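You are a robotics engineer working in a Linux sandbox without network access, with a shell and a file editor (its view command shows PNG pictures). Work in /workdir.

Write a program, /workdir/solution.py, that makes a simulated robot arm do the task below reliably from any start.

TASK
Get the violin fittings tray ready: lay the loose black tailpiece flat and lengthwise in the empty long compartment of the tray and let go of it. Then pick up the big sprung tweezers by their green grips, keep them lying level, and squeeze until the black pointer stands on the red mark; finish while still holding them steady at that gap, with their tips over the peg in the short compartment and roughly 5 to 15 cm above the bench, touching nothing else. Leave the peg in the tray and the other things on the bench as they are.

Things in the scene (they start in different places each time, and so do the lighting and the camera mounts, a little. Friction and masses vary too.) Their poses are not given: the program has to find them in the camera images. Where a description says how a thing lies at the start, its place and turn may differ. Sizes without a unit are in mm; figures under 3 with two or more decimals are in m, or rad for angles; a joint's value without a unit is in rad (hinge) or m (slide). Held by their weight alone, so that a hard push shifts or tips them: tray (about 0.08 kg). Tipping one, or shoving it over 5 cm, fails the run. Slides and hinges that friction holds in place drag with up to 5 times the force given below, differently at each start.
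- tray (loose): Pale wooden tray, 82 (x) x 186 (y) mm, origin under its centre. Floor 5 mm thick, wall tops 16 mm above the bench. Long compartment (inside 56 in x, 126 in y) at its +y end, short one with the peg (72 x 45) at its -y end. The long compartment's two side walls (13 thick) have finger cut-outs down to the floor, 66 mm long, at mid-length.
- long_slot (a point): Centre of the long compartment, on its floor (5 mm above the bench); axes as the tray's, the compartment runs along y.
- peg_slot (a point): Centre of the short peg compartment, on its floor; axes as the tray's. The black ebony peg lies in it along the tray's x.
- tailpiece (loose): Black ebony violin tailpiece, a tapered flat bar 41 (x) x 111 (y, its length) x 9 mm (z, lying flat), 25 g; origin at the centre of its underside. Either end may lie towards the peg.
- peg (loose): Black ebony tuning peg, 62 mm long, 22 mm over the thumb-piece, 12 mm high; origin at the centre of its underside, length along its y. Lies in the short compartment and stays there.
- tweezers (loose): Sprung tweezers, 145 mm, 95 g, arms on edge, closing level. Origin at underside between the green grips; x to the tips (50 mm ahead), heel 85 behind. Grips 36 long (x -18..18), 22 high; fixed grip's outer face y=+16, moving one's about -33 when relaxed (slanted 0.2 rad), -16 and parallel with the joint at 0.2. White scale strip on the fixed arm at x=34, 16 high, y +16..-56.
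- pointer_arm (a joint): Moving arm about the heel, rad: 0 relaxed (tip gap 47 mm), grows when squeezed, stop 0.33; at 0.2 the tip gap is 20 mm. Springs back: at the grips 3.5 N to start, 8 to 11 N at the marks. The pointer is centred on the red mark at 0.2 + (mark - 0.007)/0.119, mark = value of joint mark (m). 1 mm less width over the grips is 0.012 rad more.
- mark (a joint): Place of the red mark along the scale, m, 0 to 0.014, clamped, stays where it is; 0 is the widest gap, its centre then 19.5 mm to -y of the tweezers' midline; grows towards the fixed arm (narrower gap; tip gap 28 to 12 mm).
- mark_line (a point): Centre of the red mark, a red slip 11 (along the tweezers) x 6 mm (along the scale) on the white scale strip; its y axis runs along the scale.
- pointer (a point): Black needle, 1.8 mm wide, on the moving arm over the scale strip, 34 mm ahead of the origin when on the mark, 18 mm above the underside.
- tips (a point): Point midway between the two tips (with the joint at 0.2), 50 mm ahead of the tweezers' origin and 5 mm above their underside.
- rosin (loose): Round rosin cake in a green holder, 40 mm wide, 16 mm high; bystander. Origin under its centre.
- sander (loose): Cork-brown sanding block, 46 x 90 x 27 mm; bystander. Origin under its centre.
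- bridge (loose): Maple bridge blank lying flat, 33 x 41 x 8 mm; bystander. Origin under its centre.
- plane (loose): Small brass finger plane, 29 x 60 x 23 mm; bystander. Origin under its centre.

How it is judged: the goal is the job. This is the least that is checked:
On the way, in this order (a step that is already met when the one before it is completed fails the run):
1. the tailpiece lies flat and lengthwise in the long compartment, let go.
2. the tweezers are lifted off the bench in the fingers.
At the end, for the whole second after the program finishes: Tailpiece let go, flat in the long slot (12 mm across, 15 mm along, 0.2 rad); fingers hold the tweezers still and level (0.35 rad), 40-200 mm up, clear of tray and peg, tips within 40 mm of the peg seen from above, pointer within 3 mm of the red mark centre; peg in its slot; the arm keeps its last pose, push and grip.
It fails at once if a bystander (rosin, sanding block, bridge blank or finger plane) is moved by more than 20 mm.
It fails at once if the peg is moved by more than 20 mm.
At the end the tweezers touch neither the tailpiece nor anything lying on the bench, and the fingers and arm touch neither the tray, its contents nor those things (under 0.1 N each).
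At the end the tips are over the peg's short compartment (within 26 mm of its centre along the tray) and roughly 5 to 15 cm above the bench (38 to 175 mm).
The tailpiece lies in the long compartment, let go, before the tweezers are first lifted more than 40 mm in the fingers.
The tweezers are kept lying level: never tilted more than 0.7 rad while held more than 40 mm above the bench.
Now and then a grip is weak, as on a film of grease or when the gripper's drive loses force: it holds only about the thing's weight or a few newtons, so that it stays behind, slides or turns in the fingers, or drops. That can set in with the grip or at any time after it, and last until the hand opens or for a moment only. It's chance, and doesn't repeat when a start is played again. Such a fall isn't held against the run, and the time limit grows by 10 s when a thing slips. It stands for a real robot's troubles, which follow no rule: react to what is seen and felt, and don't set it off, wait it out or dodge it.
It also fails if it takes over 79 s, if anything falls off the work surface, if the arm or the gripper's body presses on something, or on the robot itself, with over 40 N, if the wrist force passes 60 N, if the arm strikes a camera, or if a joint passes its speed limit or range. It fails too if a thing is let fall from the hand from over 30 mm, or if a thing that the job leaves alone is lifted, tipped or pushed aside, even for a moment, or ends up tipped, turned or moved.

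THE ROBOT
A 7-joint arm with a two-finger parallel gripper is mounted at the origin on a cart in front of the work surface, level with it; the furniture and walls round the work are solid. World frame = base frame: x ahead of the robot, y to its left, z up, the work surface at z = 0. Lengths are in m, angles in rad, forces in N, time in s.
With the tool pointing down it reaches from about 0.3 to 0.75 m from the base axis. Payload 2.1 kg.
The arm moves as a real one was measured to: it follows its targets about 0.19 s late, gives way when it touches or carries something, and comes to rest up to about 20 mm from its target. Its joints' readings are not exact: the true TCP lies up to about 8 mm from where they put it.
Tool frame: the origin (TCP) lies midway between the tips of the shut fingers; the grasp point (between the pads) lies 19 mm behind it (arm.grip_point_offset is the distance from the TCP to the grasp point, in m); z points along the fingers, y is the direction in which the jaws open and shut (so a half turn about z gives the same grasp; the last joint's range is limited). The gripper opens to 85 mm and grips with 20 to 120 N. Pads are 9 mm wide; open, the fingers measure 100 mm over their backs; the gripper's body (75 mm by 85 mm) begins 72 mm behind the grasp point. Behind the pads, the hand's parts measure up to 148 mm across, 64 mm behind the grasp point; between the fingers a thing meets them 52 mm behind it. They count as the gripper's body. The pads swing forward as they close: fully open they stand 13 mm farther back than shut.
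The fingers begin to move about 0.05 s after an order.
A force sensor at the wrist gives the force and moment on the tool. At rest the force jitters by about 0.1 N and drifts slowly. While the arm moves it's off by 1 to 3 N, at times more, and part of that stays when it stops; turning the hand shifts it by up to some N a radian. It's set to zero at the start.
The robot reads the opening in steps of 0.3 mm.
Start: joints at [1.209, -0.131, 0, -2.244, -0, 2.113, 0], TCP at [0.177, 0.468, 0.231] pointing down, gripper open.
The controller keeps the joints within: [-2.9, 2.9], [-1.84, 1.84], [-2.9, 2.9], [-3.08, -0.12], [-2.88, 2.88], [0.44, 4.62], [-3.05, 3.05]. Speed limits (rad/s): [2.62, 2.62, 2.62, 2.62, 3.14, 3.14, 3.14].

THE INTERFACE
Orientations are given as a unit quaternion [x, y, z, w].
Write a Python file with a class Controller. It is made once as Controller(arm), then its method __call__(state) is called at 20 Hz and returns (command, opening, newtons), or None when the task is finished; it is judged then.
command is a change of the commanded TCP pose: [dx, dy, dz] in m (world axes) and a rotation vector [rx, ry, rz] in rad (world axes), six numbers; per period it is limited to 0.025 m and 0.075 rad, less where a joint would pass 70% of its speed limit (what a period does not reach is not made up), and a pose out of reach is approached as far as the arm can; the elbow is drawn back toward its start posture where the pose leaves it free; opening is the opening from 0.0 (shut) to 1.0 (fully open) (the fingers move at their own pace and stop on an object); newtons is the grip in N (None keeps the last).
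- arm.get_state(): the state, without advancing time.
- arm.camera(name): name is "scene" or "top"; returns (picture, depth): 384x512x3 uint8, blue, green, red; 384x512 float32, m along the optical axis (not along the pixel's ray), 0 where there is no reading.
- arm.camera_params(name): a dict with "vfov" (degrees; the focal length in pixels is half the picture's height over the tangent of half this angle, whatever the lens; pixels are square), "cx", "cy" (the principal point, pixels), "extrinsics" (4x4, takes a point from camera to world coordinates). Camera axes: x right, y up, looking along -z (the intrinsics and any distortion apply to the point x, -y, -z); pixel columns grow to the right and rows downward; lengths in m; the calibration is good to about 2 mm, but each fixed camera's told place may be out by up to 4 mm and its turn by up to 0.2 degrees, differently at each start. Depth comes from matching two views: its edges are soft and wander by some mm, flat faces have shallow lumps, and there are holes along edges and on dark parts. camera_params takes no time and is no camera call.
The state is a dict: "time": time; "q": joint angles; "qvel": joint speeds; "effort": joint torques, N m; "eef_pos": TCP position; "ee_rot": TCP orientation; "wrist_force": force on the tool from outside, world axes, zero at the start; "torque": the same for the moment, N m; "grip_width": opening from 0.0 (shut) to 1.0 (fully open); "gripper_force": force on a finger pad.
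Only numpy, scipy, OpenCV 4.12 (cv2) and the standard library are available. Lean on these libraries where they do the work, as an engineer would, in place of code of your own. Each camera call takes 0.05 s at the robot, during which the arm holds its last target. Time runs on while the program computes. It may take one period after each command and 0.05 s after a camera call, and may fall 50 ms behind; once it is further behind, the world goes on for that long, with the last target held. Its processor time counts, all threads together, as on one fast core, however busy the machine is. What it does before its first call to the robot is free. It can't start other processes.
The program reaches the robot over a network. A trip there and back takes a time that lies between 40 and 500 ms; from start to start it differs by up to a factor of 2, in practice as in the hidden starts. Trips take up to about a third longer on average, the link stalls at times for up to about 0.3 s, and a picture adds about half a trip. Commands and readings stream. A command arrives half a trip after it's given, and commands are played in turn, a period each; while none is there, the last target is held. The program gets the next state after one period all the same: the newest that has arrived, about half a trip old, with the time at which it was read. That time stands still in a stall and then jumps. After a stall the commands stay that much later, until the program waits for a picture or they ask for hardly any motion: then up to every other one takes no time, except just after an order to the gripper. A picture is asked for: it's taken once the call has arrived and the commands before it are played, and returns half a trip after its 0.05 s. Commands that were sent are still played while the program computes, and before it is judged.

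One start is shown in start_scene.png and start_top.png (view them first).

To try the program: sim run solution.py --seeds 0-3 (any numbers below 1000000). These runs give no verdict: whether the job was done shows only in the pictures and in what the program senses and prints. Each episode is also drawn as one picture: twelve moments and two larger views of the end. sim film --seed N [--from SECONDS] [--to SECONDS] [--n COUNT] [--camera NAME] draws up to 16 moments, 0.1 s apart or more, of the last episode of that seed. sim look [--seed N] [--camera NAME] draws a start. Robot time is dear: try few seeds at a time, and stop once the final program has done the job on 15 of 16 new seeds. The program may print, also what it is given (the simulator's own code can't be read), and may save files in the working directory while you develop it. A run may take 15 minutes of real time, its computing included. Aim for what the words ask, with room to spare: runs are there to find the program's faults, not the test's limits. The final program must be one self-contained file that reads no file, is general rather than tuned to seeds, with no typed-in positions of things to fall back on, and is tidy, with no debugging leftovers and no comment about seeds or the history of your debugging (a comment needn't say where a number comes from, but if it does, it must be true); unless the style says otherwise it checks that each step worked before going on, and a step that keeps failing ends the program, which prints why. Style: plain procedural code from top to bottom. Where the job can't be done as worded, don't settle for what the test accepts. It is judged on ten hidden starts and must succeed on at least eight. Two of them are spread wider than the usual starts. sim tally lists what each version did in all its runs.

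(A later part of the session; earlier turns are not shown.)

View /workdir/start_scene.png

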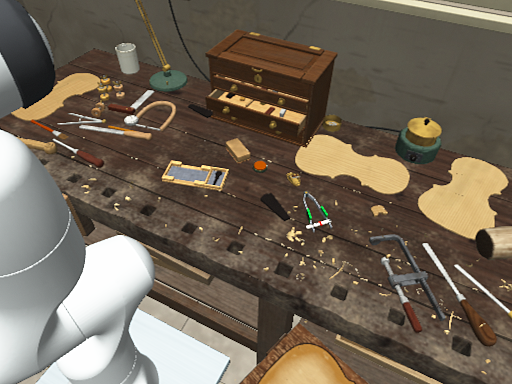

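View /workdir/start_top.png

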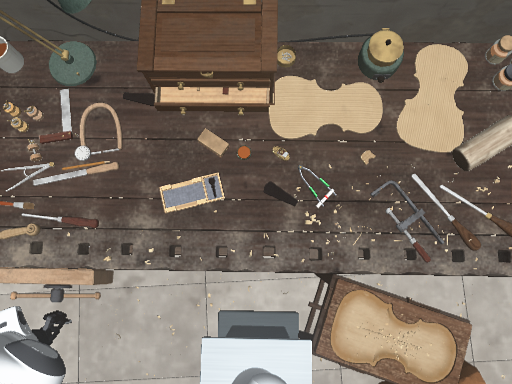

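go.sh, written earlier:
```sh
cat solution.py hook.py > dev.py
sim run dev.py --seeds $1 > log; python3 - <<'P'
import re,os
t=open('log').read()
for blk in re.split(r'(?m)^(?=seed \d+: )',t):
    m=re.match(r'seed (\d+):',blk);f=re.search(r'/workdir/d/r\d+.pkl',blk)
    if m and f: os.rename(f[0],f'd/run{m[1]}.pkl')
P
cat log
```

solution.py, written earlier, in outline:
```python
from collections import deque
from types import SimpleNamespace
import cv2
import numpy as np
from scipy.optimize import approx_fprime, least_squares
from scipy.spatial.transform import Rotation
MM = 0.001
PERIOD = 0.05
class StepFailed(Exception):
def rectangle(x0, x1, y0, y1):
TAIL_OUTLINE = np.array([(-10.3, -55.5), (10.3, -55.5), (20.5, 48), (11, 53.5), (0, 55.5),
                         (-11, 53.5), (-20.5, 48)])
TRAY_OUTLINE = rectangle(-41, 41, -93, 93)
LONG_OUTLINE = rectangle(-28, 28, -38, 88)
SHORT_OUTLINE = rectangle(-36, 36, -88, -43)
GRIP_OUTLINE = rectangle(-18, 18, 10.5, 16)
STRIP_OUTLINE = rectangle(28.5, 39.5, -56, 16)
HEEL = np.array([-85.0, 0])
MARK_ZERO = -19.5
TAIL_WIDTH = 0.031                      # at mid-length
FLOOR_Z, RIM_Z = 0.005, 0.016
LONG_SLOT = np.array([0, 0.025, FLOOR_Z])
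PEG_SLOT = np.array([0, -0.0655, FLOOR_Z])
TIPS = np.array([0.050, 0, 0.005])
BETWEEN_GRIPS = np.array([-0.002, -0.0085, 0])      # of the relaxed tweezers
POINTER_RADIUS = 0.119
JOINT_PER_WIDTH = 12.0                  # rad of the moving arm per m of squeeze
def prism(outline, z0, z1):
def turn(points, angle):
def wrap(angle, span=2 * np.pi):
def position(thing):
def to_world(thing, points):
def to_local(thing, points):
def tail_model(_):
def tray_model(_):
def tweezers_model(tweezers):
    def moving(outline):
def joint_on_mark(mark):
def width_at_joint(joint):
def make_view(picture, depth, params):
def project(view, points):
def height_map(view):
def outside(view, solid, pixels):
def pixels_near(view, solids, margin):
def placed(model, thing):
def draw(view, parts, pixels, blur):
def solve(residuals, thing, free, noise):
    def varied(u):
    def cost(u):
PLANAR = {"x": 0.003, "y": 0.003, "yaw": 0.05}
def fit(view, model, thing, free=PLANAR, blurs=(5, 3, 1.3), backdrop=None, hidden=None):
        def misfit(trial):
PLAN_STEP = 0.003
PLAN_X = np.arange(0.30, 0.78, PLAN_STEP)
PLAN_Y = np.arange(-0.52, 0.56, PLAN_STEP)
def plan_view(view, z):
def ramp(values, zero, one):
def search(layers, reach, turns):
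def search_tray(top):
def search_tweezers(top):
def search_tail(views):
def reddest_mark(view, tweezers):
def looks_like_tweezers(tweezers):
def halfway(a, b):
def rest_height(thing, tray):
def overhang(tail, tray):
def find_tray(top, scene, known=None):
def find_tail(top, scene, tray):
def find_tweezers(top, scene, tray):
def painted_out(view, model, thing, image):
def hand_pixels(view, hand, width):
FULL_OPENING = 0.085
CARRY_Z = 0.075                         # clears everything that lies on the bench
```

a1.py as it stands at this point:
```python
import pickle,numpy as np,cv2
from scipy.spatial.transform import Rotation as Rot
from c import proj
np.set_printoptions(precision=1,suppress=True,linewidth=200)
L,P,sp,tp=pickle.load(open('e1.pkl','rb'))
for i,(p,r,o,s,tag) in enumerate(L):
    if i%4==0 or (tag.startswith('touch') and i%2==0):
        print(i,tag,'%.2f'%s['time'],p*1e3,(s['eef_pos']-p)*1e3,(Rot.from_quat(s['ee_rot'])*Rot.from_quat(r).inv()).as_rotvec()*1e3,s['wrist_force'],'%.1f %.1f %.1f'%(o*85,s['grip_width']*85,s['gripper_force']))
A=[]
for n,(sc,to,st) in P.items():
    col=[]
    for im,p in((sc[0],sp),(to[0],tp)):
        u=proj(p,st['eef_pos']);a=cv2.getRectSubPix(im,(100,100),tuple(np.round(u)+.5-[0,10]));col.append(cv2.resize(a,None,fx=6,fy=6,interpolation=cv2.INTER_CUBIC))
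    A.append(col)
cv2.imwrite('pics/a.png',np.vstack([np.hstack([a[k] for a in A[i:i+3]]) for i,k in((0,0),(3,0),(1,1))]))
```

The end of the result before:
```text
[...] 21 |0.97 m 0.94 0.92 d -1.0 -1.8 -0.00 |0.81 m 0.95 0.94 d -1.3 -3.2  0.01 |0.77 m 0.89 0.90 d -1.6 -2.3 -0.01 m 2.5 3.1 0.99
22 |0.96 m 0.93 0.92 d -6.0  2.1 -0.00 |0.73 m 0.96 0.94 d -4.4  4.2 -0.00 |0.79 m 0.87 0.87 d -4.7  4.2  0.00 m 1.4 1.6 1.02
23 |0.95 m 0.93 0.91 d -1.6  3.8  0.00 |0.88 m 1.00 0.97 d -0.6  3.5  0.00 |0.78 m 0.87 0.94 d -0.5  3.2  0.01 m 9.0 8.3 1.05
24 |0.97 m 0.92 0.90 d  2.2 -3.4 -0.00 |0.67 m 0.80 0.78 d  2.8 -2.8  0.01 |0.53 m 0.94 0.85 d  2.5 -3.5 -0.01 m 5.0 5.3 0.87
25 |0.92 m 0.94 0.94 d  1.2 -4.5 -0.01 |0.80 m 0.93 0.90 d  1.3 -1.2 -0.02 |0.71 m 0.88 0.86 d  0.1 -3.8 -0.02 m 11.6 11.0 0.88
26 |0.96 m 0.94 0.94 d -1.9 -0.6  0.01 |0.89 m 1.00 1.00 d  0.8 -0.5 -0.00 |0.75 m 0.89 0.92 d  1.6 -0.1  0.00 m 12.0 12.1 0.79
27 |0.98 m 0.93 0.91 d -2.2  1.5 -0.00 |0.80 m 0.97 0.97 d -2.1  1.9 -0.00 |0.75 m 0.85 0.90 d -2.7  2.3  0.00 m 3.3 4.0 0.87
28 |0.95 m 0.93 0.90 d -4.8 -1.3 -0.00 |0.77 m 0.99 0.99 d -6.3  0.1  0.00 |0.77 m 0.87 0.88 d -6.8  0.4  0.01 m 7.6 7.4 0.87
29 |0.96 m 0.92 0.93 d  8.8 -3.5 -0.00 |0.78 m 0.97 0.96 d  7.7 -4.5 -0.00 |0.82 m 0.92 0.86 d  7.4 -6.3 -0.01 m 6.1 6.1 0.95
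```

```bash
cd /workdir; cat > t5.py <<'E'
from solution import *
import pickle,glob,time
out=[]
for f in sorted(glob.glob('s/s*.pkl')):
    o=pickle.load(open(f,'rb'));V=[make_view(*o[n],o[n+'_p']) for n in('top','scene')]
    ww=find_tweezers(*V,search_tray(V[0]));r=[]
    for v,w in zip(V,ww):
        h=~pixels_near(v,[to_world(w,prism(STRIP_OUTLINE,16,16))],2)
        a=fit(v,tweezers_model,w,{**PLANAR,'mark':.002},(1.5,1.5),hidden=h)
        # centroid
        ys=np.arange(-8,8.1,.25)+MARK_ZERO+a['mark']*1e3
        P=np.array([(x,y,16.3) for x in np.arange(28,40.5,1) for y in ys])*MM
        c=cv2.remap(v.image,project(v,to_world(a,P)).reshape(-1,len(ys),2).astype('f4'),None,1)
        k=(c[...,2]-c[...,1]).mean(0);k=np.clip(k-.3*k.max(),0,None)
        r.append([w['mark']*1e3,a['mark']*1e3,k@ys/k.sum()-MARK_ZERO])
    out.append(r)
out=np.array(out);d=out[:,1]-out[:,0]
print(d.mean(0),d.std(0),abs(d).max(0),out.mean((0,1)));print(np.round(np.sort(out[:,:,1].mean(1)),1))
E
OMP_NUM_THREADS=1 python3 t5.py; bash go.sh 0-2
```

```text
[0.11737359 0.29472734 0.36106116] [0.66317773 0.63349428 0.61710872] [2.18716457 2.52358855 2.31514588] [7.22710012 7.33980551 7.29862325]
[-0.2  1.3  1.8  2.6  3.   3.1  3.8  3.9  5.1  6.   6.2  6.3  6.9  7.3
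  7.4  8.2  8.4  8.8  9.   9.   9.4  9.6 10.  10.6 11.  11.3 11.3 11.9
 13.3 13.8]
seed 0: ran (35.99 s, 1.87 s of it while the program computed)
  peaks (forces smoothed over 0.04 s; joint_speed as a share of its limit): {'wrist_N': 7.83, 'joint_speed': 0.38}
  printed:
      t 9.9 grip_tail touch -2.4 bench None err [-0.4  0.4  0.   1.2  0.2  0.1] lag 10
      fit tail_model match 1.00 d [-1.7  2.9  0. ] dyaw -0.091  over -0.4
      t 19.2 lower_tail touch 7.5 bench 3.9 err [-0.6 -0.3  0.  -0.9  1.1 -0.3] lag 10
      fit tail_model match 1.00 d [-0.8  1.2  0. ] dyaw -0.010  over -4.8
      t 25.2 grip_tweezers touch None bench 3.9 err [-1.4 -0.5 -0.6 -1.4 -0.6  3.7] lag 10
      fit tweezers_model match 0.87 d [0.6 0.2 0. ] dyaw -0.001 pitch 0.020 ptr -1.7 mark 8.3 
      fit tweezers_model match 0.88 d [-0.2  0.4  0. ] dyaw -0.002 pitch 0.022 ptr -0.7 mark 8.3 
      fit tweezers_model match 0.83 d [ 0.  -0.1  0. ] dyaw 0.004 pitch 0.014 ptr -0.8 mark 8.3 
    done: pointer -0.8 mm from the mark, tips 3 mm from the peg and 89 mm up
      width 30.5 force 10.1 /workdir/d/r1415.pkl
seed 1: ran (43.53 s, 1.86 s of it while the program computed)
  peaks (forces smoothed over 0.04 s; joint_speed as a share of its limit): {'wrist_N': 8.49, 'joint_speed': 0.57}
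  printed:
      t 9.8 grip_tail touch -3.0 bench None err [-0.1  0.3  0.   1.5  0.4  0.7] lag 13
      fit tail_model match 0.94 d [-4.   3.1  0. ] dyaw 0.008  over -2.9
      t 19.0 lower_tail touch 8.1 bench 3.3 err [0.2 0.2 0.  0.3 0.2 0.1] lag 13
      fit tail_model match 0.99 d [ 1.3 -1.   0. ] dyaw -0.010  over -5.7
      t 29.3 grip_tweezers touch None bench 3.3 err [  0.8   0.2  -2.7  -0.9   0.9 -12.1] lag 13
      fit tweezers_model match 0.86 d [ 0.1 -0.2  0. ] dyaw -0.003 pitch 0.000 ptr -1.3 mark 5.9 
      fit tweezers_model match 0.91 d [0.2 0.1 0. ] dyaw -0.001 pitch -0.002 ptr -0.6 mark 5.9 
      fit tweezers_model match 0.86 d [0.1 0.4 0. ] dyaw 0.009 pitch -0.004 ptr -0.5 mark 5.9 
    done: pointer -0.5 mm from the mark, tips 1 mm from the peg and 88 mm up
      width 32.5 force 9.8 /workdir/d/r1418.pkl
seed 2: stopped at 79.00 s: out of time (79.0 s, 3.05 s of it while the program computed)
  peaks (forces smoothed over 0.04 s; joint_speed as a share of its limit): {'wrist_N': 15.18, 'joint_speed': 0.42}
  printed:
      t 10.2 grip_tail touch -3.6 bench None err [ 1.1 -0.2  0.   1.5  2.1  1.7] lag 13
      fit tail_model match 0.98 d [-4.   1.2  0. ] dyaw -0.130  over 2.9
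      t 21.0 lower_tail touch 7.7 bench 2.7 err [-0.6 -0.1  0.  -0.9  1.  -2.4] lag 13
      fit tail_model match 1.00 d [-2.3  2.7  0. ] dyaw 0.001  over -4.2
      t 30.6 grip_tweezers touch None bench 2.7 err [  0.4   0.6  -2.5  -0.2   1.4 -11.2] lag 13
      fit tweezers_model match 0.87 d [0.  1.7 0. ] dyaw 0.035 pitch 0.001 ptr -1.9 mark 10.8 
      fit tweezers_model match 0.85 d [0.3 0.5 0. ] dyaw 0.008 pitch 0.012 ptr -1.7 mark 10.8 
      fit tweezers_model match 0.82 d [-0.3  0.1  0. ] dyaw 0.001 pitch 0.011 ptr -0.9 mark 10.8 
    42.1 s: the tweezers have moved in the fingers
      t 51.0 put_back touch None bench 2.7 err [ 0.6  0.9 -3.3  3.7  4.6 -3.5] lag 13
      t 64.5 grip_tweezers touch None bench 2.7 err [ -1.7   0.6  -2.8  -0.6   1.5 -13.3] lag 13
      fit tweezers_model match 0.88 d [0.5 1.6 0. ] dyaw 0.012 pitch 0.015 ptr -1.5 mark 10.8 
      fit tweezers_model match 0.89 d [ 0.1 -0.   0. ] dyaw 0.003 pitch 0.016 ptr -1.7 mark 10.8 
      fit tweezers_model match 0.89 d [-0.1  0.5  0. ] dyaw 0.003 pitch 0.018 ptr -0.3 mark 10.8 
      width 28.1 force 10.0 /workdir/d/r1416.pkl
seed 0 drawn, picture: /workdir/pics/film_36_0.png
seed 1 drawn, picture: /workdir/pics/film_36_1.png
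seed 2 drawn, picture: /workdir/pics/film_36_2.png
3 run
```

```bash
cd /workdir; cat > show.py <<'E'
import sys,pickle
from solution import *
import solution
rows=[]
for s in sys.argv[1:]:
    L,F=pickle.load(open(f'd/run{s}.pkl','rb'))
    for v,m,g,r,h,b,i in F:
        if b is None: continue
        v=SimpleNamespace(**v);u=np.round(project(v,position(r))).astype(int)-[32,36];K=5
        im=cv2.resize(cv2.getRectSubPix(v.image,(64,64),tuple(u+31.5)),None,fx=K,fy=K,interpolation=cv2.INTER_CUBIC).clip(0,255)
        im=(255*(im/255)**.75).astype('u1')
        if h is not None:
            hh=cv2.resize(cv2.getRectSubPix(h.astype('u1'),(64,64),tuple(u+31.5)),None,fx=K,fy=K,interpolation=0);im[hh>0,0]=150
        for p,so in placed(getattr(solution,m),r):
            if p in('ebony','green','white','brass'): cv2.polylines(im,[cv2.convexHull(((project(v,so)-u+.5)*K).astype('i4'))],True,(255,0,255))
        cv2.putText(im,f"{s} {L[min(i,len(L)-1)][3]['time']:.0f}s {r['match']:.2f}",(3,14),0,.5,(0,255,255));rows.append(im)
rows+=[rows[0]*0]*(-len(rows)%6)
cv2.imwrite('pics/a.png',np.vstack([np.hstack(rows[i:i+6]) for i in range(0,len(rows),6)]))
E
cat > tl.py <<'E'
import sys,pickle,numpy as np
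np.set_printoptions(precision=1,suppress=True,linewidth=200)
L,F=pickle.load(open(f'd/run{sys.argv[1]}.pkl','rb'))
a,b=(float(x) for x in sys.argv[2:4]) if len(sys.argv)>2 else (0,0)
last=None
for i,(g,t,o,s,n) in enumerate(L):
    if (n!=last and not b) or (a<s['time']<b and i%2==0):
        print('%.2f'%s['time'],'<'.join(n.split('<')[:3]).ljust(40),g[:3]*1e3,(s['eef_pos']-g[:3])*1e3,'trim',t[:3]*1e3,'F',s['wrist_force'],'%.1f %.1f %.1f'%(o*1e3,s['grip_width']*85,s['gripper_force']))
    last=n
E
python3 show.py 0 1 2; python3 tl.py 2 | head -90
```

View /workdir/pics/a.png

View /workdir/pics/film_36_0.png

```text
2.18 move<move_over<grip_tail                 [177.  467.  228.1] [-0.2  0.4  0.1] trim [0. 0. 0.] F [ 0.1 -0.1  0.1] 62.0 84.9 0.0
5.33 move<move_to_height<grip_tail            [ 484.3 -138.    89.5] [-29.3  38.6  13.6] trim [0. 0. 0.] F [ 0.1 -0.2 -0.8] 62.0 61.9 0.0
6.18 wait<settle<grip_tail                    [ 484.3 -138.    28.7] [-5.7  2.9 42.8] trim [0. 0. 0.] F [-0.2  0.6  0.3] 62.0 61.9 0.0
6.83 settle<grip_tail<lay_tail                [ 484.3 -138.    28.7] [-7.3  2.  -3. ] trim [ 0.4 -0.1  0.1] F [ 0.2 -0.1  0.3] 62.0 61.9 0.0
7.98 feel_down<feel_down<grip_tail            [ 484.3 -138.    27.6] [-0.5 -0.5 -3.4] trim [ 6.2 -2.2  5.3] F [ 0.1 -0.2  0.1] 62.0 61.9 0.0
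10.28 wait<grip_tail<lay_tail                  [ 484.3 -138.     3.4] [-1.1  0.1 -7. ] trim [ 1.5 -1.1  5.3] F [-4.   0.8  8.5] 62.0 61.9 4.2
10.58 wait<set_jaws<grip_tail                  [ 484.3 -138.     3.4] [-1.2  0.1 -7.2] trim [ 1.5 -1.1  5.3] F [-4.3  0.6 13.6] 0.0 61.9 6.9
11.08 set_jaws<grip_tail<lay_tail              [ 484.3 -138.     3.4] [ 1.6 -1.2 -2.5] trim [ 1.5 -1.1  5.3] F [ 0.2 -0.3  0.1] 0.0 39.9 0.0
11.38 move<move_to_height<lower_tail           [ 484.3 -138.     4.3] [ 2.8 -1.5 -1.6] trim [ 1.5 -1.1  5.3] F [ 0.2 -0.4 -0.1] 0.0 27.1 40.7
12.03 move<move_over<lower_tail                [ 484.3 -137.5   67.7] [  4.7  -2.8 -60. ] trim [ 1.3 -1.1  4.9] F [ 0.4 -0.4 -1.2] 0.0 27.1 40.6
14.33 move<move_to_height<lower_tail           [511.9 364.3  67.3] [-10.4 -49.2   1.9] trim [ 0.1 -0.   0.2] F [ 0.5  1.2 -0.8] 0.0 27.1 40.7
15.08 wait<settle<lower_tail                   [511.9 364.3  34.7] [-2.9 -0.5 22.8] trim [ 0.1 -0.   0.2] F [-0.5 -0.1  0.1] 0.0 27.1 40.7
15.73 settle<lower_tail<lay_tail               [511.9 364.3  34.7] [-5.6 -3.9 -1.7] trim [0.4 0.2 0.3] F [ 0.1 -0.3  0.2] 0.0 27.1 40.7
17.30 move<lower_tail<lay_tail                 [512.  364.3  34.5] [-0.8 -0.9  1. ] trim [4.4 3.9 1.3] F [-0.3 -0.1 -0.6] 0.0 27.1 40.7
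17.70 wait<settle<lower_tail                   [516.  363.6  28.7] [-4.7 -0.3  6.8] trim [4.4 3.9 1.3] F [-0.1 -0.3 -1. ] 0.0 27.1 40.7
18.35 settle<lower_tail<lay_tail               [516.  363.6  28.7] [-2.7  1.4  0.3] trim [4.5 3.8 1.3] F [ 0.3 -0.1 -0.2] 0.0 27.1 40.7
19.00 feel_down<feel_down<lower_tail           [516.  363.6  27.9] [-1.5  0.6  1.4] trim [6.1 2.8 0.9] F [-0.2  0.1 -0.6] 0.0 27.1 40.7
21.05 wait<release_tail<lay_tail               [516.  363.6   9.7] [ 0.6  0.1 -2. ] trim [5.9 4.5 0.9] F [-0.6 -0.3  3. ] 0.0 27.1 40.9
21.30 wait<set_jaws<release_tail               [516.  363.6   9.7] [ 0.8  0.3 -2.1] trim [5.9 4.5 0.9] F [-1.3 -0.6  4.9] 45.1 27.1 41.3
21.80 set_jaws<release_tail<lay_tail           [516.  363.6   9.7] [ 2.   1.8 -1. ] trim [5.9 4.5 0.9] F [ 0.  -0.4  0. ] 45.1 45.0 0.0
21.85 move<move_to_height<release_tail         [516.  363.6  10.2] [ 2.1  1.8 -1.4] trim [5.9 4.5 0.9] F [ 0.1 -0.5  0.2] 45.1 45.0 0.0
23.15 wait<release_tail<lay_tail               [516.  363.6 122.7] [ 12.4   8.4 -41. ] trim [5.9 4.5 0.9] F [-0.3 -0.5  0.9] 45.1 45.0 0.0
23.91 move<move_over<grip_tweezers             [516.1 362.8 122.6] [11.   8.1 -5.1] trim [5.5 4.1 0.9] F [-0.2 -0.1  0.3] 78.0 45.0 0.0
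25.56 move<move_to_height<grip_tweezers        [544.7   2.8  92.2] [ 2.3 64.3  1.8] trim [0.5 0.4 0.1] F [ 0.  -1.3  0.6] 78.0 77.8 0.0
26.46 wait<settle<grip_tweezers                [544.7   2.8  26. ] [-1.   0.1 41.9] trim [0.5 0.4 0.1] F [ 0.1 -0.7  0.2] 78.0 77.8 0.0
27.11 settle<grip_tweezers<hold_tweezers       [544.7   2.8  26. ] [-3.2 -0.5 -2.4] trim [0.7 0.4 0.2] F [-0.1 -0.4 -0.1] 78.0 77.8 0.0
28.21 feel_down<feel_down<grip_tweezers        [544.7   2.8  24.8] [ 0.8  1.5 -0.7] trim [ 3.1 -0.2  3. ] F [ 0.  -0.3  0.2] 78.0 77.8 0.0
30.66 grip_tweezers<hold_tweezers              [544.7   2.8   5.7] [-0.5 -0.6  2.3] trim [ 0.4 -1.6 -0.1] F [-0.3 -0.2  0.2] 78.0 77.8 0.0
31.91 wait<set_jaws<grip_tweezers              [544.7   2.8   5.7] [ 0.4 -0.6  1.7] trim [ 0.4 -1.6 -0.1] F [-1.6  0.3  6.9] 29.5 43.7 6.2
32.41 set_jaws<grip_tweezers<hold_tweezers     [544.7   2.8   5.7] [1.8 0.1 3.3] trim [ 0.4 -1.6 -0.1] F [-0.9 -0.1  5.5] 29.5 29.8 9.8
32.46 wait<grip_tweezers<hold_tweezers         [544.7   2.8   5.7] [1.8 0.1 3.3] trim [ 0.4 -1.6 -0.1] F [-0.8  0.2  5.6] 29.5 29.8 9.8
32.61 move<move_to_height<show_tweezers        [544.7   2.8   6.1] [1.7 0.1 2.8] trim [ 0.4 -1.6 -0.1] F [-0.9  0.2  5.8] 29.5 29.8 9.8
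33.51 move<move_over<show_tweezers             [544.7   2.8  62.7] [  5.6  -0.4 -45.1] trim [ 0.4 -1.6 -0.1] F [ 0.1 -0.2 -1. ] 29.5 29.8 9.5
38.06 wait<show_tweezers<hold_tweezers         [544.7   2.8  77.7] [  3.6  -5.7 -11.1] trim [ 0.4 -1.6 -0.1] F [ 0.2  0.4 -0.8] 29.5 29.8 9.5
42.33 move<move_over<put_back                  [544.7   2.8  77.7] [  3.1  -1.4 -11.1] trim [ 0.4 -1.6 -0.1] F [-0.5  0.4 -1.2] 27.7 28.1 10.1
46.88 move<put_back<hold_tweezers              [544.7   2.8  77. ] [ 5.   1.8 -6.7] trim [ 0.4 -1.6 -0.1] F [-0.  -0.5 -1. ] 27.7 28.1 10.1
47.43 wait<put_back<hold_tweezers              [544.7   2.8  45.7] [ 4.9  1.5 24.6] trim [ 0.4 -1.6 -0.1] F [ 0.2 -0.2 -0.5] 27.7 28.1 10.1
48.08 feel_down<feel_down<put_back             [544.7   2.8  44.2] [-3.2  0.7 -2.1] trim [ 0.6 -1.6 -0.1] F [ 0.1 -0.3 -0.7] 27.7 28.1 10.1
51.03 wait<set_jaws<put_back                   [544.7   2.8   5.7] [-0.6 -0.9  3.3] trim [ 5.1  0.1 -3.7] F [-0.8 -0.   4. ] 70.0 28.1 10.5
51.53 set_jaws<put_back<hold_tweezers          [544.7   2.8   5.7] [-1.8 -0.5  0.7] trim [ 5.1  0.1 -3.7] F [-0.2  0.3  0.4] 70.0 50.1 2.7
51.73 move<move_to_height<step_aside           [544.7   2.8   6.2] [-2.5 -0.2 -3.6] trim [ 5.1  0.1 -3.7] F [-0.5 -0.1 -0.1] 70.0 70.1 0.0
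52.83 move<step_aside<hold_tweezers            [544.2   3.5 112.9] [ 12.4  -1.6 -58.7] trim [ 4.8  0.1 -3.4] F [-0.7 -1.2 -0.1] 70.0 70.1 0.0
54.83 wait<step_aside<hold_tweezers            [220. 460. 220.] [ 41.9 -60.2 -15.7] trim [ 0.3  0.  -0.2] F [-0.3  0.3  0.3] 70.0 70.1 0.0
56.85 move<move_over<grip_tweezers             [220.3 459.6 219.9] [-1.3  3.2 -2.4] trim [ 0.3  0.  -0.2] F [ 0.  -0.2  0.2] 83.0 70.1 0.0
59.45 move<move_to_height<grip_tweezers        [538.3   4.2  92.2] [-37.1  35.   14.3] trim [ 0.  0. -0.] F [ 0.5 -0.1 -0.3] 83.0 82.9 0.0
60.35 wait<settle<grip_tweezers                [538.3   4.2  24.4] [-4.2 -0.1 42.9] trim [ 0.  0. -0.] F [-0.2 -0.4  0.8] 83.0 82.9 0.0
61.00 settle<grip_tweezers<hold_tweezers       [538.3   4.2  24.4] [-5.4 -0.8 -2.6] trim [0.3 0.  0.1] F [-0.4 -0.1 -0.2] 83.0 82.9 0.0
62.15 feel_down<feel_down<grip_tweezers        [538.3   4.2  23.1] [-0.9  2.  -1.1] trim [ 5.3 -0.7  3.4] F [ 0.3  0.1 -0.1] 83.0 82.9 0.0
64.50 grip_tweezers<hold_tweezers              [538.3   4.2   5.7] [ 1.6 -0.6  2.7] trim [ 0.8 -1.5  0. ] F [ 0.4 -0.3 -0. ] 83.0 82.9 0.0
65.85 wait<set_jaws<grip_tweezers              [538.3   4.2   5.7] [ 1.8 -0.7  1.7] trim [ 0.8 -1.5  0. ] F [-1.2 -0.1  6.5] 29.5 44.7 5.8
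66.35 set_jaws<grip_tweezers<hold_tweezers     [538.3   4.2   5.7] [ 3.2 -0.   3.5] trim [ 0.8 -1.5  0. ] F [-1.1  0.2  5.6] 29.5 29.8 10.0
66.40 wait<grip_tweezers<hold_tweezers         [538.3   4.2   5.7] [ 3.2 -0.   3.5] trim [ 0.8 -1.5  0. ] F [-1.   0.2  5.7] 29.5 29.8 10.0
66.55 move<move_to_height<show_tweezers        [538.3   4.2   6.1] [ 3.2 -0.1  3. ] trim [ 0.8 -1.5  0. ] F [-0.8  0.1  6.2] 29.5 29.8 10.0
67.45 move<move_over<show_tweezers             [538.3   4.2  62.7] [  7.1  -0.4 -44.8] trim [ 0.8 -1.5  0. ] F [-0.2  0.  -2.3] 29.5 29.8 9.5
72.00 wait<show_tweezers<hold_tweezers         [538.3   4.2  77.7] [  4.8  -5.5 -10.8] trim [ 0.8 -1.5  0. ] F [-0.4  0.6 -1.2] 29.5 29.8 9.5
76.15 move<move_over<show_tweezers             [538.3   4.7  77.7] [  4.3  -1.7 -10.8] trim [ 0.7 -1.4  0. ] F [-0.4 -0.2 -0.7] 27.9 28.1 10.0
78.10 wait<settle<show_tweezers                [526.4 309.3  92.7] [ -4.4 -42.9  -4.1] trim [ 0.  -0.1  0. ] F [ 0.7  0.2 -1.5] 27.9 28.1 10.0
```

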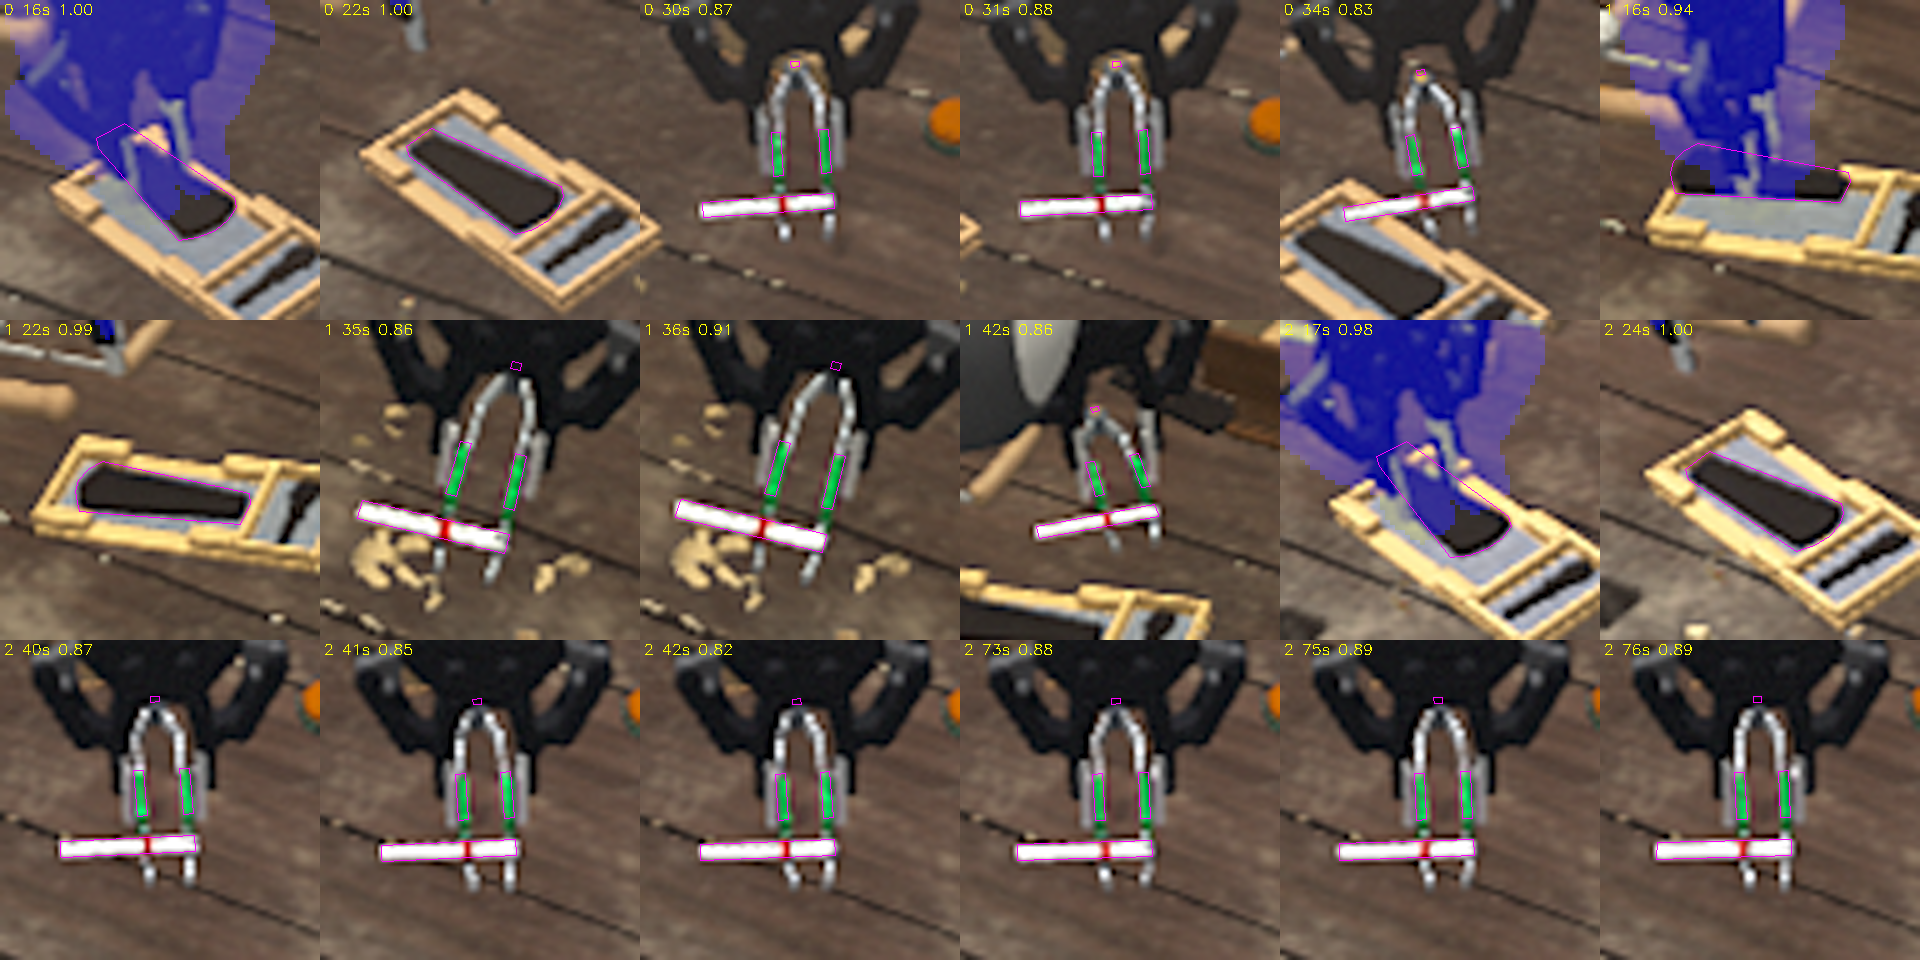

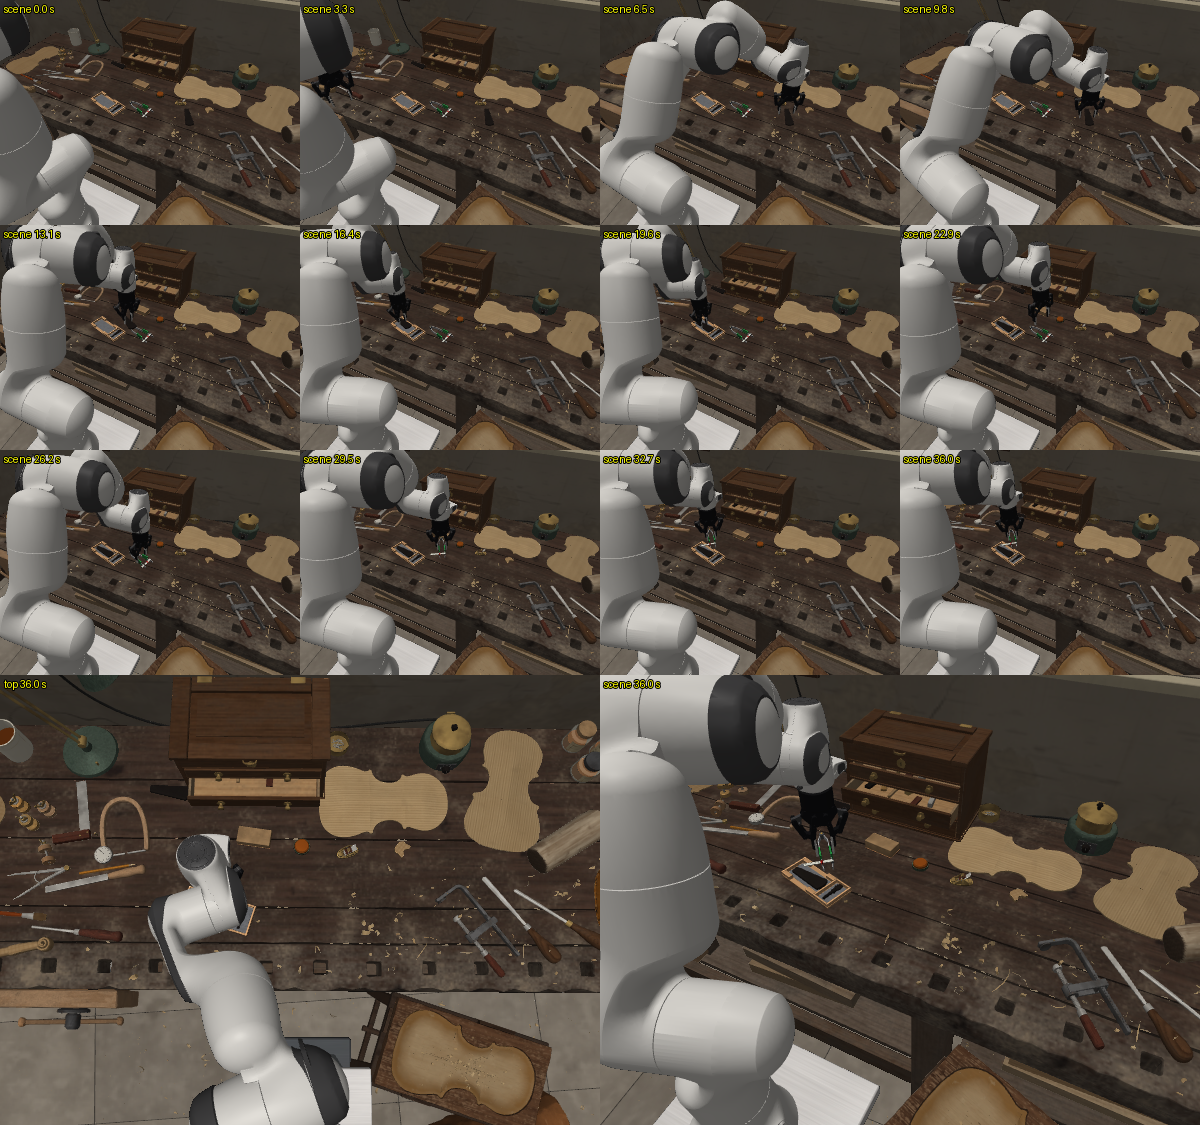

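```bash
cd /workdir; cat > t6.py <<'E'
import sys,pickle
from solution import *
rows=[]
for s in '012':
    L,F=pickle.load(open(f'd/run{s}.pkl','rb'))
    v,m,g,r,h,b,i=[f for f in F if f[4] is not None][0]
    st=L[i][3];print(st['grip_width']*85,g,r)
    v=SimpleNamespace(**v);u=np.round(project(v,position(r))).astype(int)-[32,40];K=10
    im=cv2.resize(cv2.getRectSubPix(v.image,(64,64),tuple(u+31.5)),None,fx=K,fy=K,interpolation=cv2.INTER_CUBIC).clip(0,255)
    im=(255*(im/255)**.6).astype('u1');i2=im.copy()
    hand=dict(r,yaw=tool_yaw(st));gap=st['grip_width']*42.5
    S=[to_world(dict(r,yaw=g['yaw']),prism(TAIL_OUTLINE,0,8))]
    for side in(-1,1):
        S+=[to_world(hand,prism(rectangle(-11, 11, side * gap, side * (gap + 12)), 0, 42)),to_world(hand,np.vstack([prism(rectangle(-14, 14, side * gap, side * (gap + 20)), 42, 42),prism(rectangle(-18, 18, side * 5, side * 68), 80, 100)]))]
    for so in S: cv2.polylines(i2,[cv2.convexHull(((project(v,so)-u+.5)*K).astype('i4'))],True,(255,0,255))
    rows.append(np.vstack([im,i2]))
cv2.imwrite('pics/a.png',np.hstack(rows))
E
python3 t6.py; python3 tl.py 2 21 24;python3 tl.py 2 10 12.5
```

View /workdir/pics/a.png

```text
28.087822014051525 {'x': np.float64(0.5521323602872814), 'y': np.float64(0.2619467583511041), 'z': np.float64(0.0326580794079412), 'yaw': np.float64(2.8397928537147124)} {'x': np.float64(0.5504803484019097), 'y': np.float64(0.26481555158205705), 'z': np.float64(0.0326580794079412), 'yaw': np.float64(2.7489941440828174), 'colours': {'ebony': array([25.72547078, 28.80638997, 34.85178234])}, 'match': np.float64(1.0)}
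28.76463700234192 {'x': np.float64(0.6113743291409036), 'y': np.float64(0.3313184954915267), 'z': np.float64(0.03276726409284104), 'yaw': np.float64(0.2711732070815629)} {'x': np.float64(0.6073790894610236), 'y': np.float64(0.3344453467381102), 'z': np.float64(0.03276726409284104), 'yaw': np.float64(0.27961020807040843), 'colours': {'ebony': array([17.9632596 , 21.02670819, 25.88594365])}, 'match': np.float64(0.9354838709677419)}
27.07259953161593 {'x': np.float64(0.5111951833133137), 'y': np.float64(0.3633387518533531), 'z': np.float64(0.032738039114977385), 'yaw': np.float64(-3.3814406488600124)} {'x': np.float64(0.5071686650862467), 'y': np.float64(0.36454944132660666), 'z': np.float64(0.032738039114977385), 'yaw': np.float64(-3.5118265921812806), 'colours': {'ebony': array([22.06516665, 23.94958232, 28.75438217])}, 'match': np.float64(0.9777777777777777)}
21.10 wait<release_tail<lay_tail               [516.  363.6   9.7] [ 0.7  0.2 -2. ] trim [5.9 4.5 0.9] F [-0.4 -0.3  3.2] 0.0 27.1 40.9
21.20 wait<release_tail<lay_tail               [516.  363.6   9.7] [ 0.7  0.2 -2.1] trim [5.9 4.5 0.9] F [-1.2 -0.9  4.1] 0.0 27.1 41.2
21.30 wait<set_jaws<release_tail               [516.  363.6   9.7] [ 0.8  0.3 -2.1] trim [5.9 4.5 0.9] F [-1.3 -0.6  4.9] 45.1 27.1 41.3
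21.40 wait<set_jaws<release_tail               [516.  363.6   9.7] [ 1.   0.4 -2.1] trim [5.9 4.5 0.9] F [-1.1 -1.1  5.7] 45.1 27.1 41.5
21.50 wait<set_jaws<release_tail               [516.  363.6   9.7] [ 1.4  0.8 -1.8] trim [5.9 4.5 0.9] F [ 0.2 -0.1 -0.2] 45.1 27.1 40.7
21.60 wait<set_jaws<release_tail               [516.  363.6   9.7] [ 1.7  1.3 -1.3] trim [5.9 4.5 0.9] F [-0.2 -0.2 -0. ] 45.1 27.1 40.7
21.70 wait<set_jaws<release_tail               [516.  363.6   9.7] [ 1.9  1.6 -1.2] trim [5.9 4.5 0.9] F [ 0.  -0.4  0.5] 45.1 34.2 0.0
21.80 set_jaws<release_tail<lay_tail           [516.  363.6   9.7] [ 2.   1.8 -1. ] trim [5.9 4.5 0.9] F [ 0.  -0.4  0. ] 45.1 45.0 0.0
21.90 move<move_to_height<release_tail         [516.  363.6  11.4] [ 2.1  1.8 -2.6] trim [5.9 4.5 0.9] F [ 0.1 -0.5 -0.1] 45.1 45.0 0.0
22.00 move<move_to_height<release_tail         [516.  363.6  16.2] [ 2.2  1.8 -7.4] trim [5.9 4.5 0.9] F [ 0.2 -0.5  0.2] 45.1 45.0 0.0
22.10 move<move_to_height<release_tail         [516.  363.6  23.9] [  2.2   1.8 -15.1] trim [5.9 4.5 0.9] F [ 0.1 -0.5 -0. ] 45.1 45.0 0.0
22.20 move<move_to_height<release_tail         [516.  363.6  34.1] [  2.2   1.8 -25.3] trim [5.9 4.5 0.9] F [-0.1 -0.4  0. ] 45.1 45.0 0.0
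22.30 move<move_to_height<release_tail         [516.  363.6  46.2] [  2.2   1.8 -37.3] trim [5.9 4.5 0.9] F [ 0.3 -0.3  0. ] 45.1 45.0 0.0
22.40 move<move_to_height<release_tail         [516.  363.6  59.4] [  2.7   2.2 -50.1] trim [5.9 4.5 0.9] F [-0.1 -0.8 -0. ] 45.1 45.0 0.0
22.50 move<move_to_height<release_tail         [516.  363.6  73. ] [  4.3   3.4 -62.3] trim [5.9 4.5 0.9] F [-0.4 -0.5 -0.7] 45.1 45.0 0.0
22.60 move<move_to_height<release_tail         [516.  363.6  86.2] [  7.    5.2 -72.1] trim [5.9 4.5 0.9] F [-0.1 -1.  -0.9] 45.1 45.0 0.0
22.70 move<move_to_height<release_tail         [516.  363.6  98.3] [  9.8   7.1 -77.6] trim [5.9 4.5 0.9] F [0.2 0.  0.2] 45.1 45.0 0.0
22.80 move<move_to_height<release_tail         [516.  363.6 108.5] [ 11.2   7.9 -77.6] trim [5.9 4.5 0.9] F [-0.5 -0.6 -0.4] 45.1 45.0 0.0
22.90 move<move_to_height<release_tail         [516.  363.6 116.2] [ 12.    8.3 -71.9] trim [5.9 4.5 0.9] F [-0.4 -0.6 -0.1] 45.1 45.0 0.0
23.00 move<move_to_height<release_tail         [516.  363.6 121. ] [ 12.4   8.5 -61.6] trim [5.9 4.5 0.9] F [-0.9 -0.7  0.2] 45.1 45.0 0.0
23.10 move<move_to_height<release_tail         [516.  363.6 122.7] [ 12.5   8.5 -48.2] trim [5.9 4.5 0.9] F [-0.2 -0.4  0. ] 45.1 45.0 0.0
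23.20 wait<release_tail<lay_tail               [516.  363.6 122.7] [ 12.3   8.3 -34.3] trim [5.9 4.5 0.9] F [0.4 0.  0.5] 45.1 45.0 0.0
23.30 wait<release_tail<lay_tail               [516.  363.6 122.7] [ 12.    8.1 -22.7] trim [5.9 4.5 0.9] F [-0.2  0.   0.4] 45.1 45.0 0.0
23.96 move<move_over<grip_tweezers             [516.3 360.4 122.4] [10.8 10.6 -4.9] trim [5.1 3.8 0.8] F [ 0.1 -0.2  0.2] 78.0 45.0 0.0
10.08 feel_down<feel_down<grip_tail            [ 484.3 -138.   -18.6] [-0.9  0.1 17.7] trim [ 1.3 -1.1  5.3] F [ 0.2 -0.   0. ] 62.0 61.9 0.0
10.18 feel_down<feel_down<grip_tail            [ 484.3 -138.   -20.8] [-1.2  0.1 17.6] trim [ 1.4 -1.1  5.3] F [-0.3 -0.6 -0. ] 62.0 61.9 0.0
10.28 wait<grip_tail<lay_tail                  [ 484.3 -138.     3.4] [-1.1  0.1 -7. ] trim [ 1.5 -1.1  5.3] F [-4.   0.8  8.5] 62.0 61.9 4.2
10.38 wait<grip_tail<lay_tail                  [ 484.3 -138.     3.4] [-1.2  0.1 -7.1] trim [ 1.5 -1.1  5.3] F [-4.2  1.4 11. ] 62.0 61.9 5.4
10.48 wait<grip_tail<lay_tail                  [ 484.3 -138.     3.4] [-1.2  0.1 -7.1] trim [ 1.5 -1.1  5.3] F [-4.3  0.8 12. ] 62.0 61.9 6.1
10.58 wait<set_jaws<grip_tail                  [ 484.3 -138.     3.4] [-1.2  0.1 -7.2] trim [ 1.5 -1.1  5.3] F [-4.3  0.6 13.6] 0.0 61.9 6.9
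10.68 wait<set_jaws<grip_tail                  [ 484.3 -138.     3.4] [-1.   0.1 -6.9] trim [ 1.5 -1.1  5.3] F [-3.3  1.2  4.5] 0.0 61.9 2.5
10.78 wait<set_jaws<grip_tail                  [ 484.3 -138.     3.4] [-0.4 -0.6 -5.7] trim [ 1.5 -1.1  5.3] F [-0.  -0.  -0.2] 0.0 61.9 0.0
10.88 wait<set_jaws<grip_tail                  [ 484.3 -138.     3.4] [ 0.6 -1.  -4.1] trim [ 1.5 -1.1  5.3] F [-0.5 -0.5 -0.1] 0.0 61.9 0.0
10.98 wait<set_jaws<grip_tail                  [ 484.3 -138.     3.4] [ 1.4 -1.1 -2.9] trim [ 1.5 -1.1  5.3] F [ 0.3 -0.1 -0.1] 0.0 54.8 0.0
11.08 set_jaws<grip_tail<lay_tail              [ 484.3 -138.     3.4] [ 1.6 -1.2 -2.5] trim [ 1.5 -1.1  5.3] F [ 0.2 -0.3  0.1] 0.0 39.9 0.0
11.18 set_jaws<grip_tail<lay_tail              [ 484.3 -138.     3.4] [ 2.7 -1.3 -1. ] trim [ 1.5 -1.1  5.3] F [-0.1 -0.1  0. ] 0.0 27.1 41.0
11.28 set_jaws<grip_tail<lay_tail              [ 484.3 -138.     3.4] [ 2.9 -1.4 -0.7] trim [ 1.5 -1.1  5.3] F [-0.4  0.3 -0.2] 0.0 27.1 40.7
11.38 move<move_to_height<lower_tail           [ 484.3 -138.     4.3] [ 2.8 -1.5 -1.6] trim [ 1.5 -1.1  5.3] F [ 0.2 -0.4 -0.1] 0.0 27.1 40.7
11.48 move<move_to_height<lower_tail           [ 484.3 -138.    11.5] [ 2.8 -1.6 -8.8] trim [ 1.5 -1.1  5.3] F [ 0.  -0.1 -0.1] 0.0 27.1 40.7
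11.58 move<move_to_height<lower_tail           [ 484.3 -138.    24.2] [  2.7  -1.6 -21.5] trim [ 1.5 -1.1  5.3] F [ 0.1 -0.2 -0.8] 0.0 27.1 40.6
11.68 move<move_to_height<lower_tail           [ 484.3 -138.    39.4] [  2.7  -1.5 -36.8] trim [ 1.5 -1.1  5.3] F [-0.1 -0.4 -0.4] 0.0 27.1 40.7
11.78 move<move_to_height<lower_tail           [ 484.3 -138.    53.8] [  2.7  -1.5 -51.2] trim [ 1.5 -1.1  5.3] F [ 0.2 -0.2 -0.1] 0.0 27.1 40.7
11.88 move<move_to_height<lower_tail           [ 484.3 -138.    64. ] [  2.8  -1.5 -61.3] trim [ 1.5 -1.1  5.3] F [ 0.1 -0.3 -0.6] 0.0 27.1 40.6
11.98 move<move_to_height<lower_tail           [ 484.3 -138.    67.7] [  4.   -2.  -62.8] trim [ 1.5 -1.1  5.3] F [-0.2  0.2 -0.5] 0.0 27.1 40.7
12.08 move<move_over<lower_tail                [ 484.4 -135.7   67.7] [  4.9  -4.5 -56. ] trim [ 1.3 -1.   4.6] F [ 0.1  0.4 -1.4] 0.0 27.1 40.6
12.18 move<move_over<lower_tail                [ 484.8 -128.7   67.7] [  4.9 -11.2 -43.7] trim [ 1.1 -0.8  3.9] F [ 0.8  0.3 -0.7] 0.0 27.1 40.6
12.28 move<move_over<lower_tail                [ 485.4 -117.2   67.7] [  5.  -22.5 -27.9] trim [ 0.9 -0.7  3.4] F [ 0.1 -0.5  0.3] 0.0 27.1 40.7
12.38 move<move_over<lower_tail                [ 486.3 -101.5   67.7] [  4.8 -38.  -12.7] trim [ 0.8 -0.6  3. ] F [-0.3  0.1  0.7] 0.0 27.1 40.7
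12.48 move<move_over<lower_tail                [487.4 -81.7  67.7] [  4.2 -57.7  -2.2] trim [ 0.7 -0.5  2.6] F [ 0.3 -1.   0.5] 0.0 27.1 40.7
```

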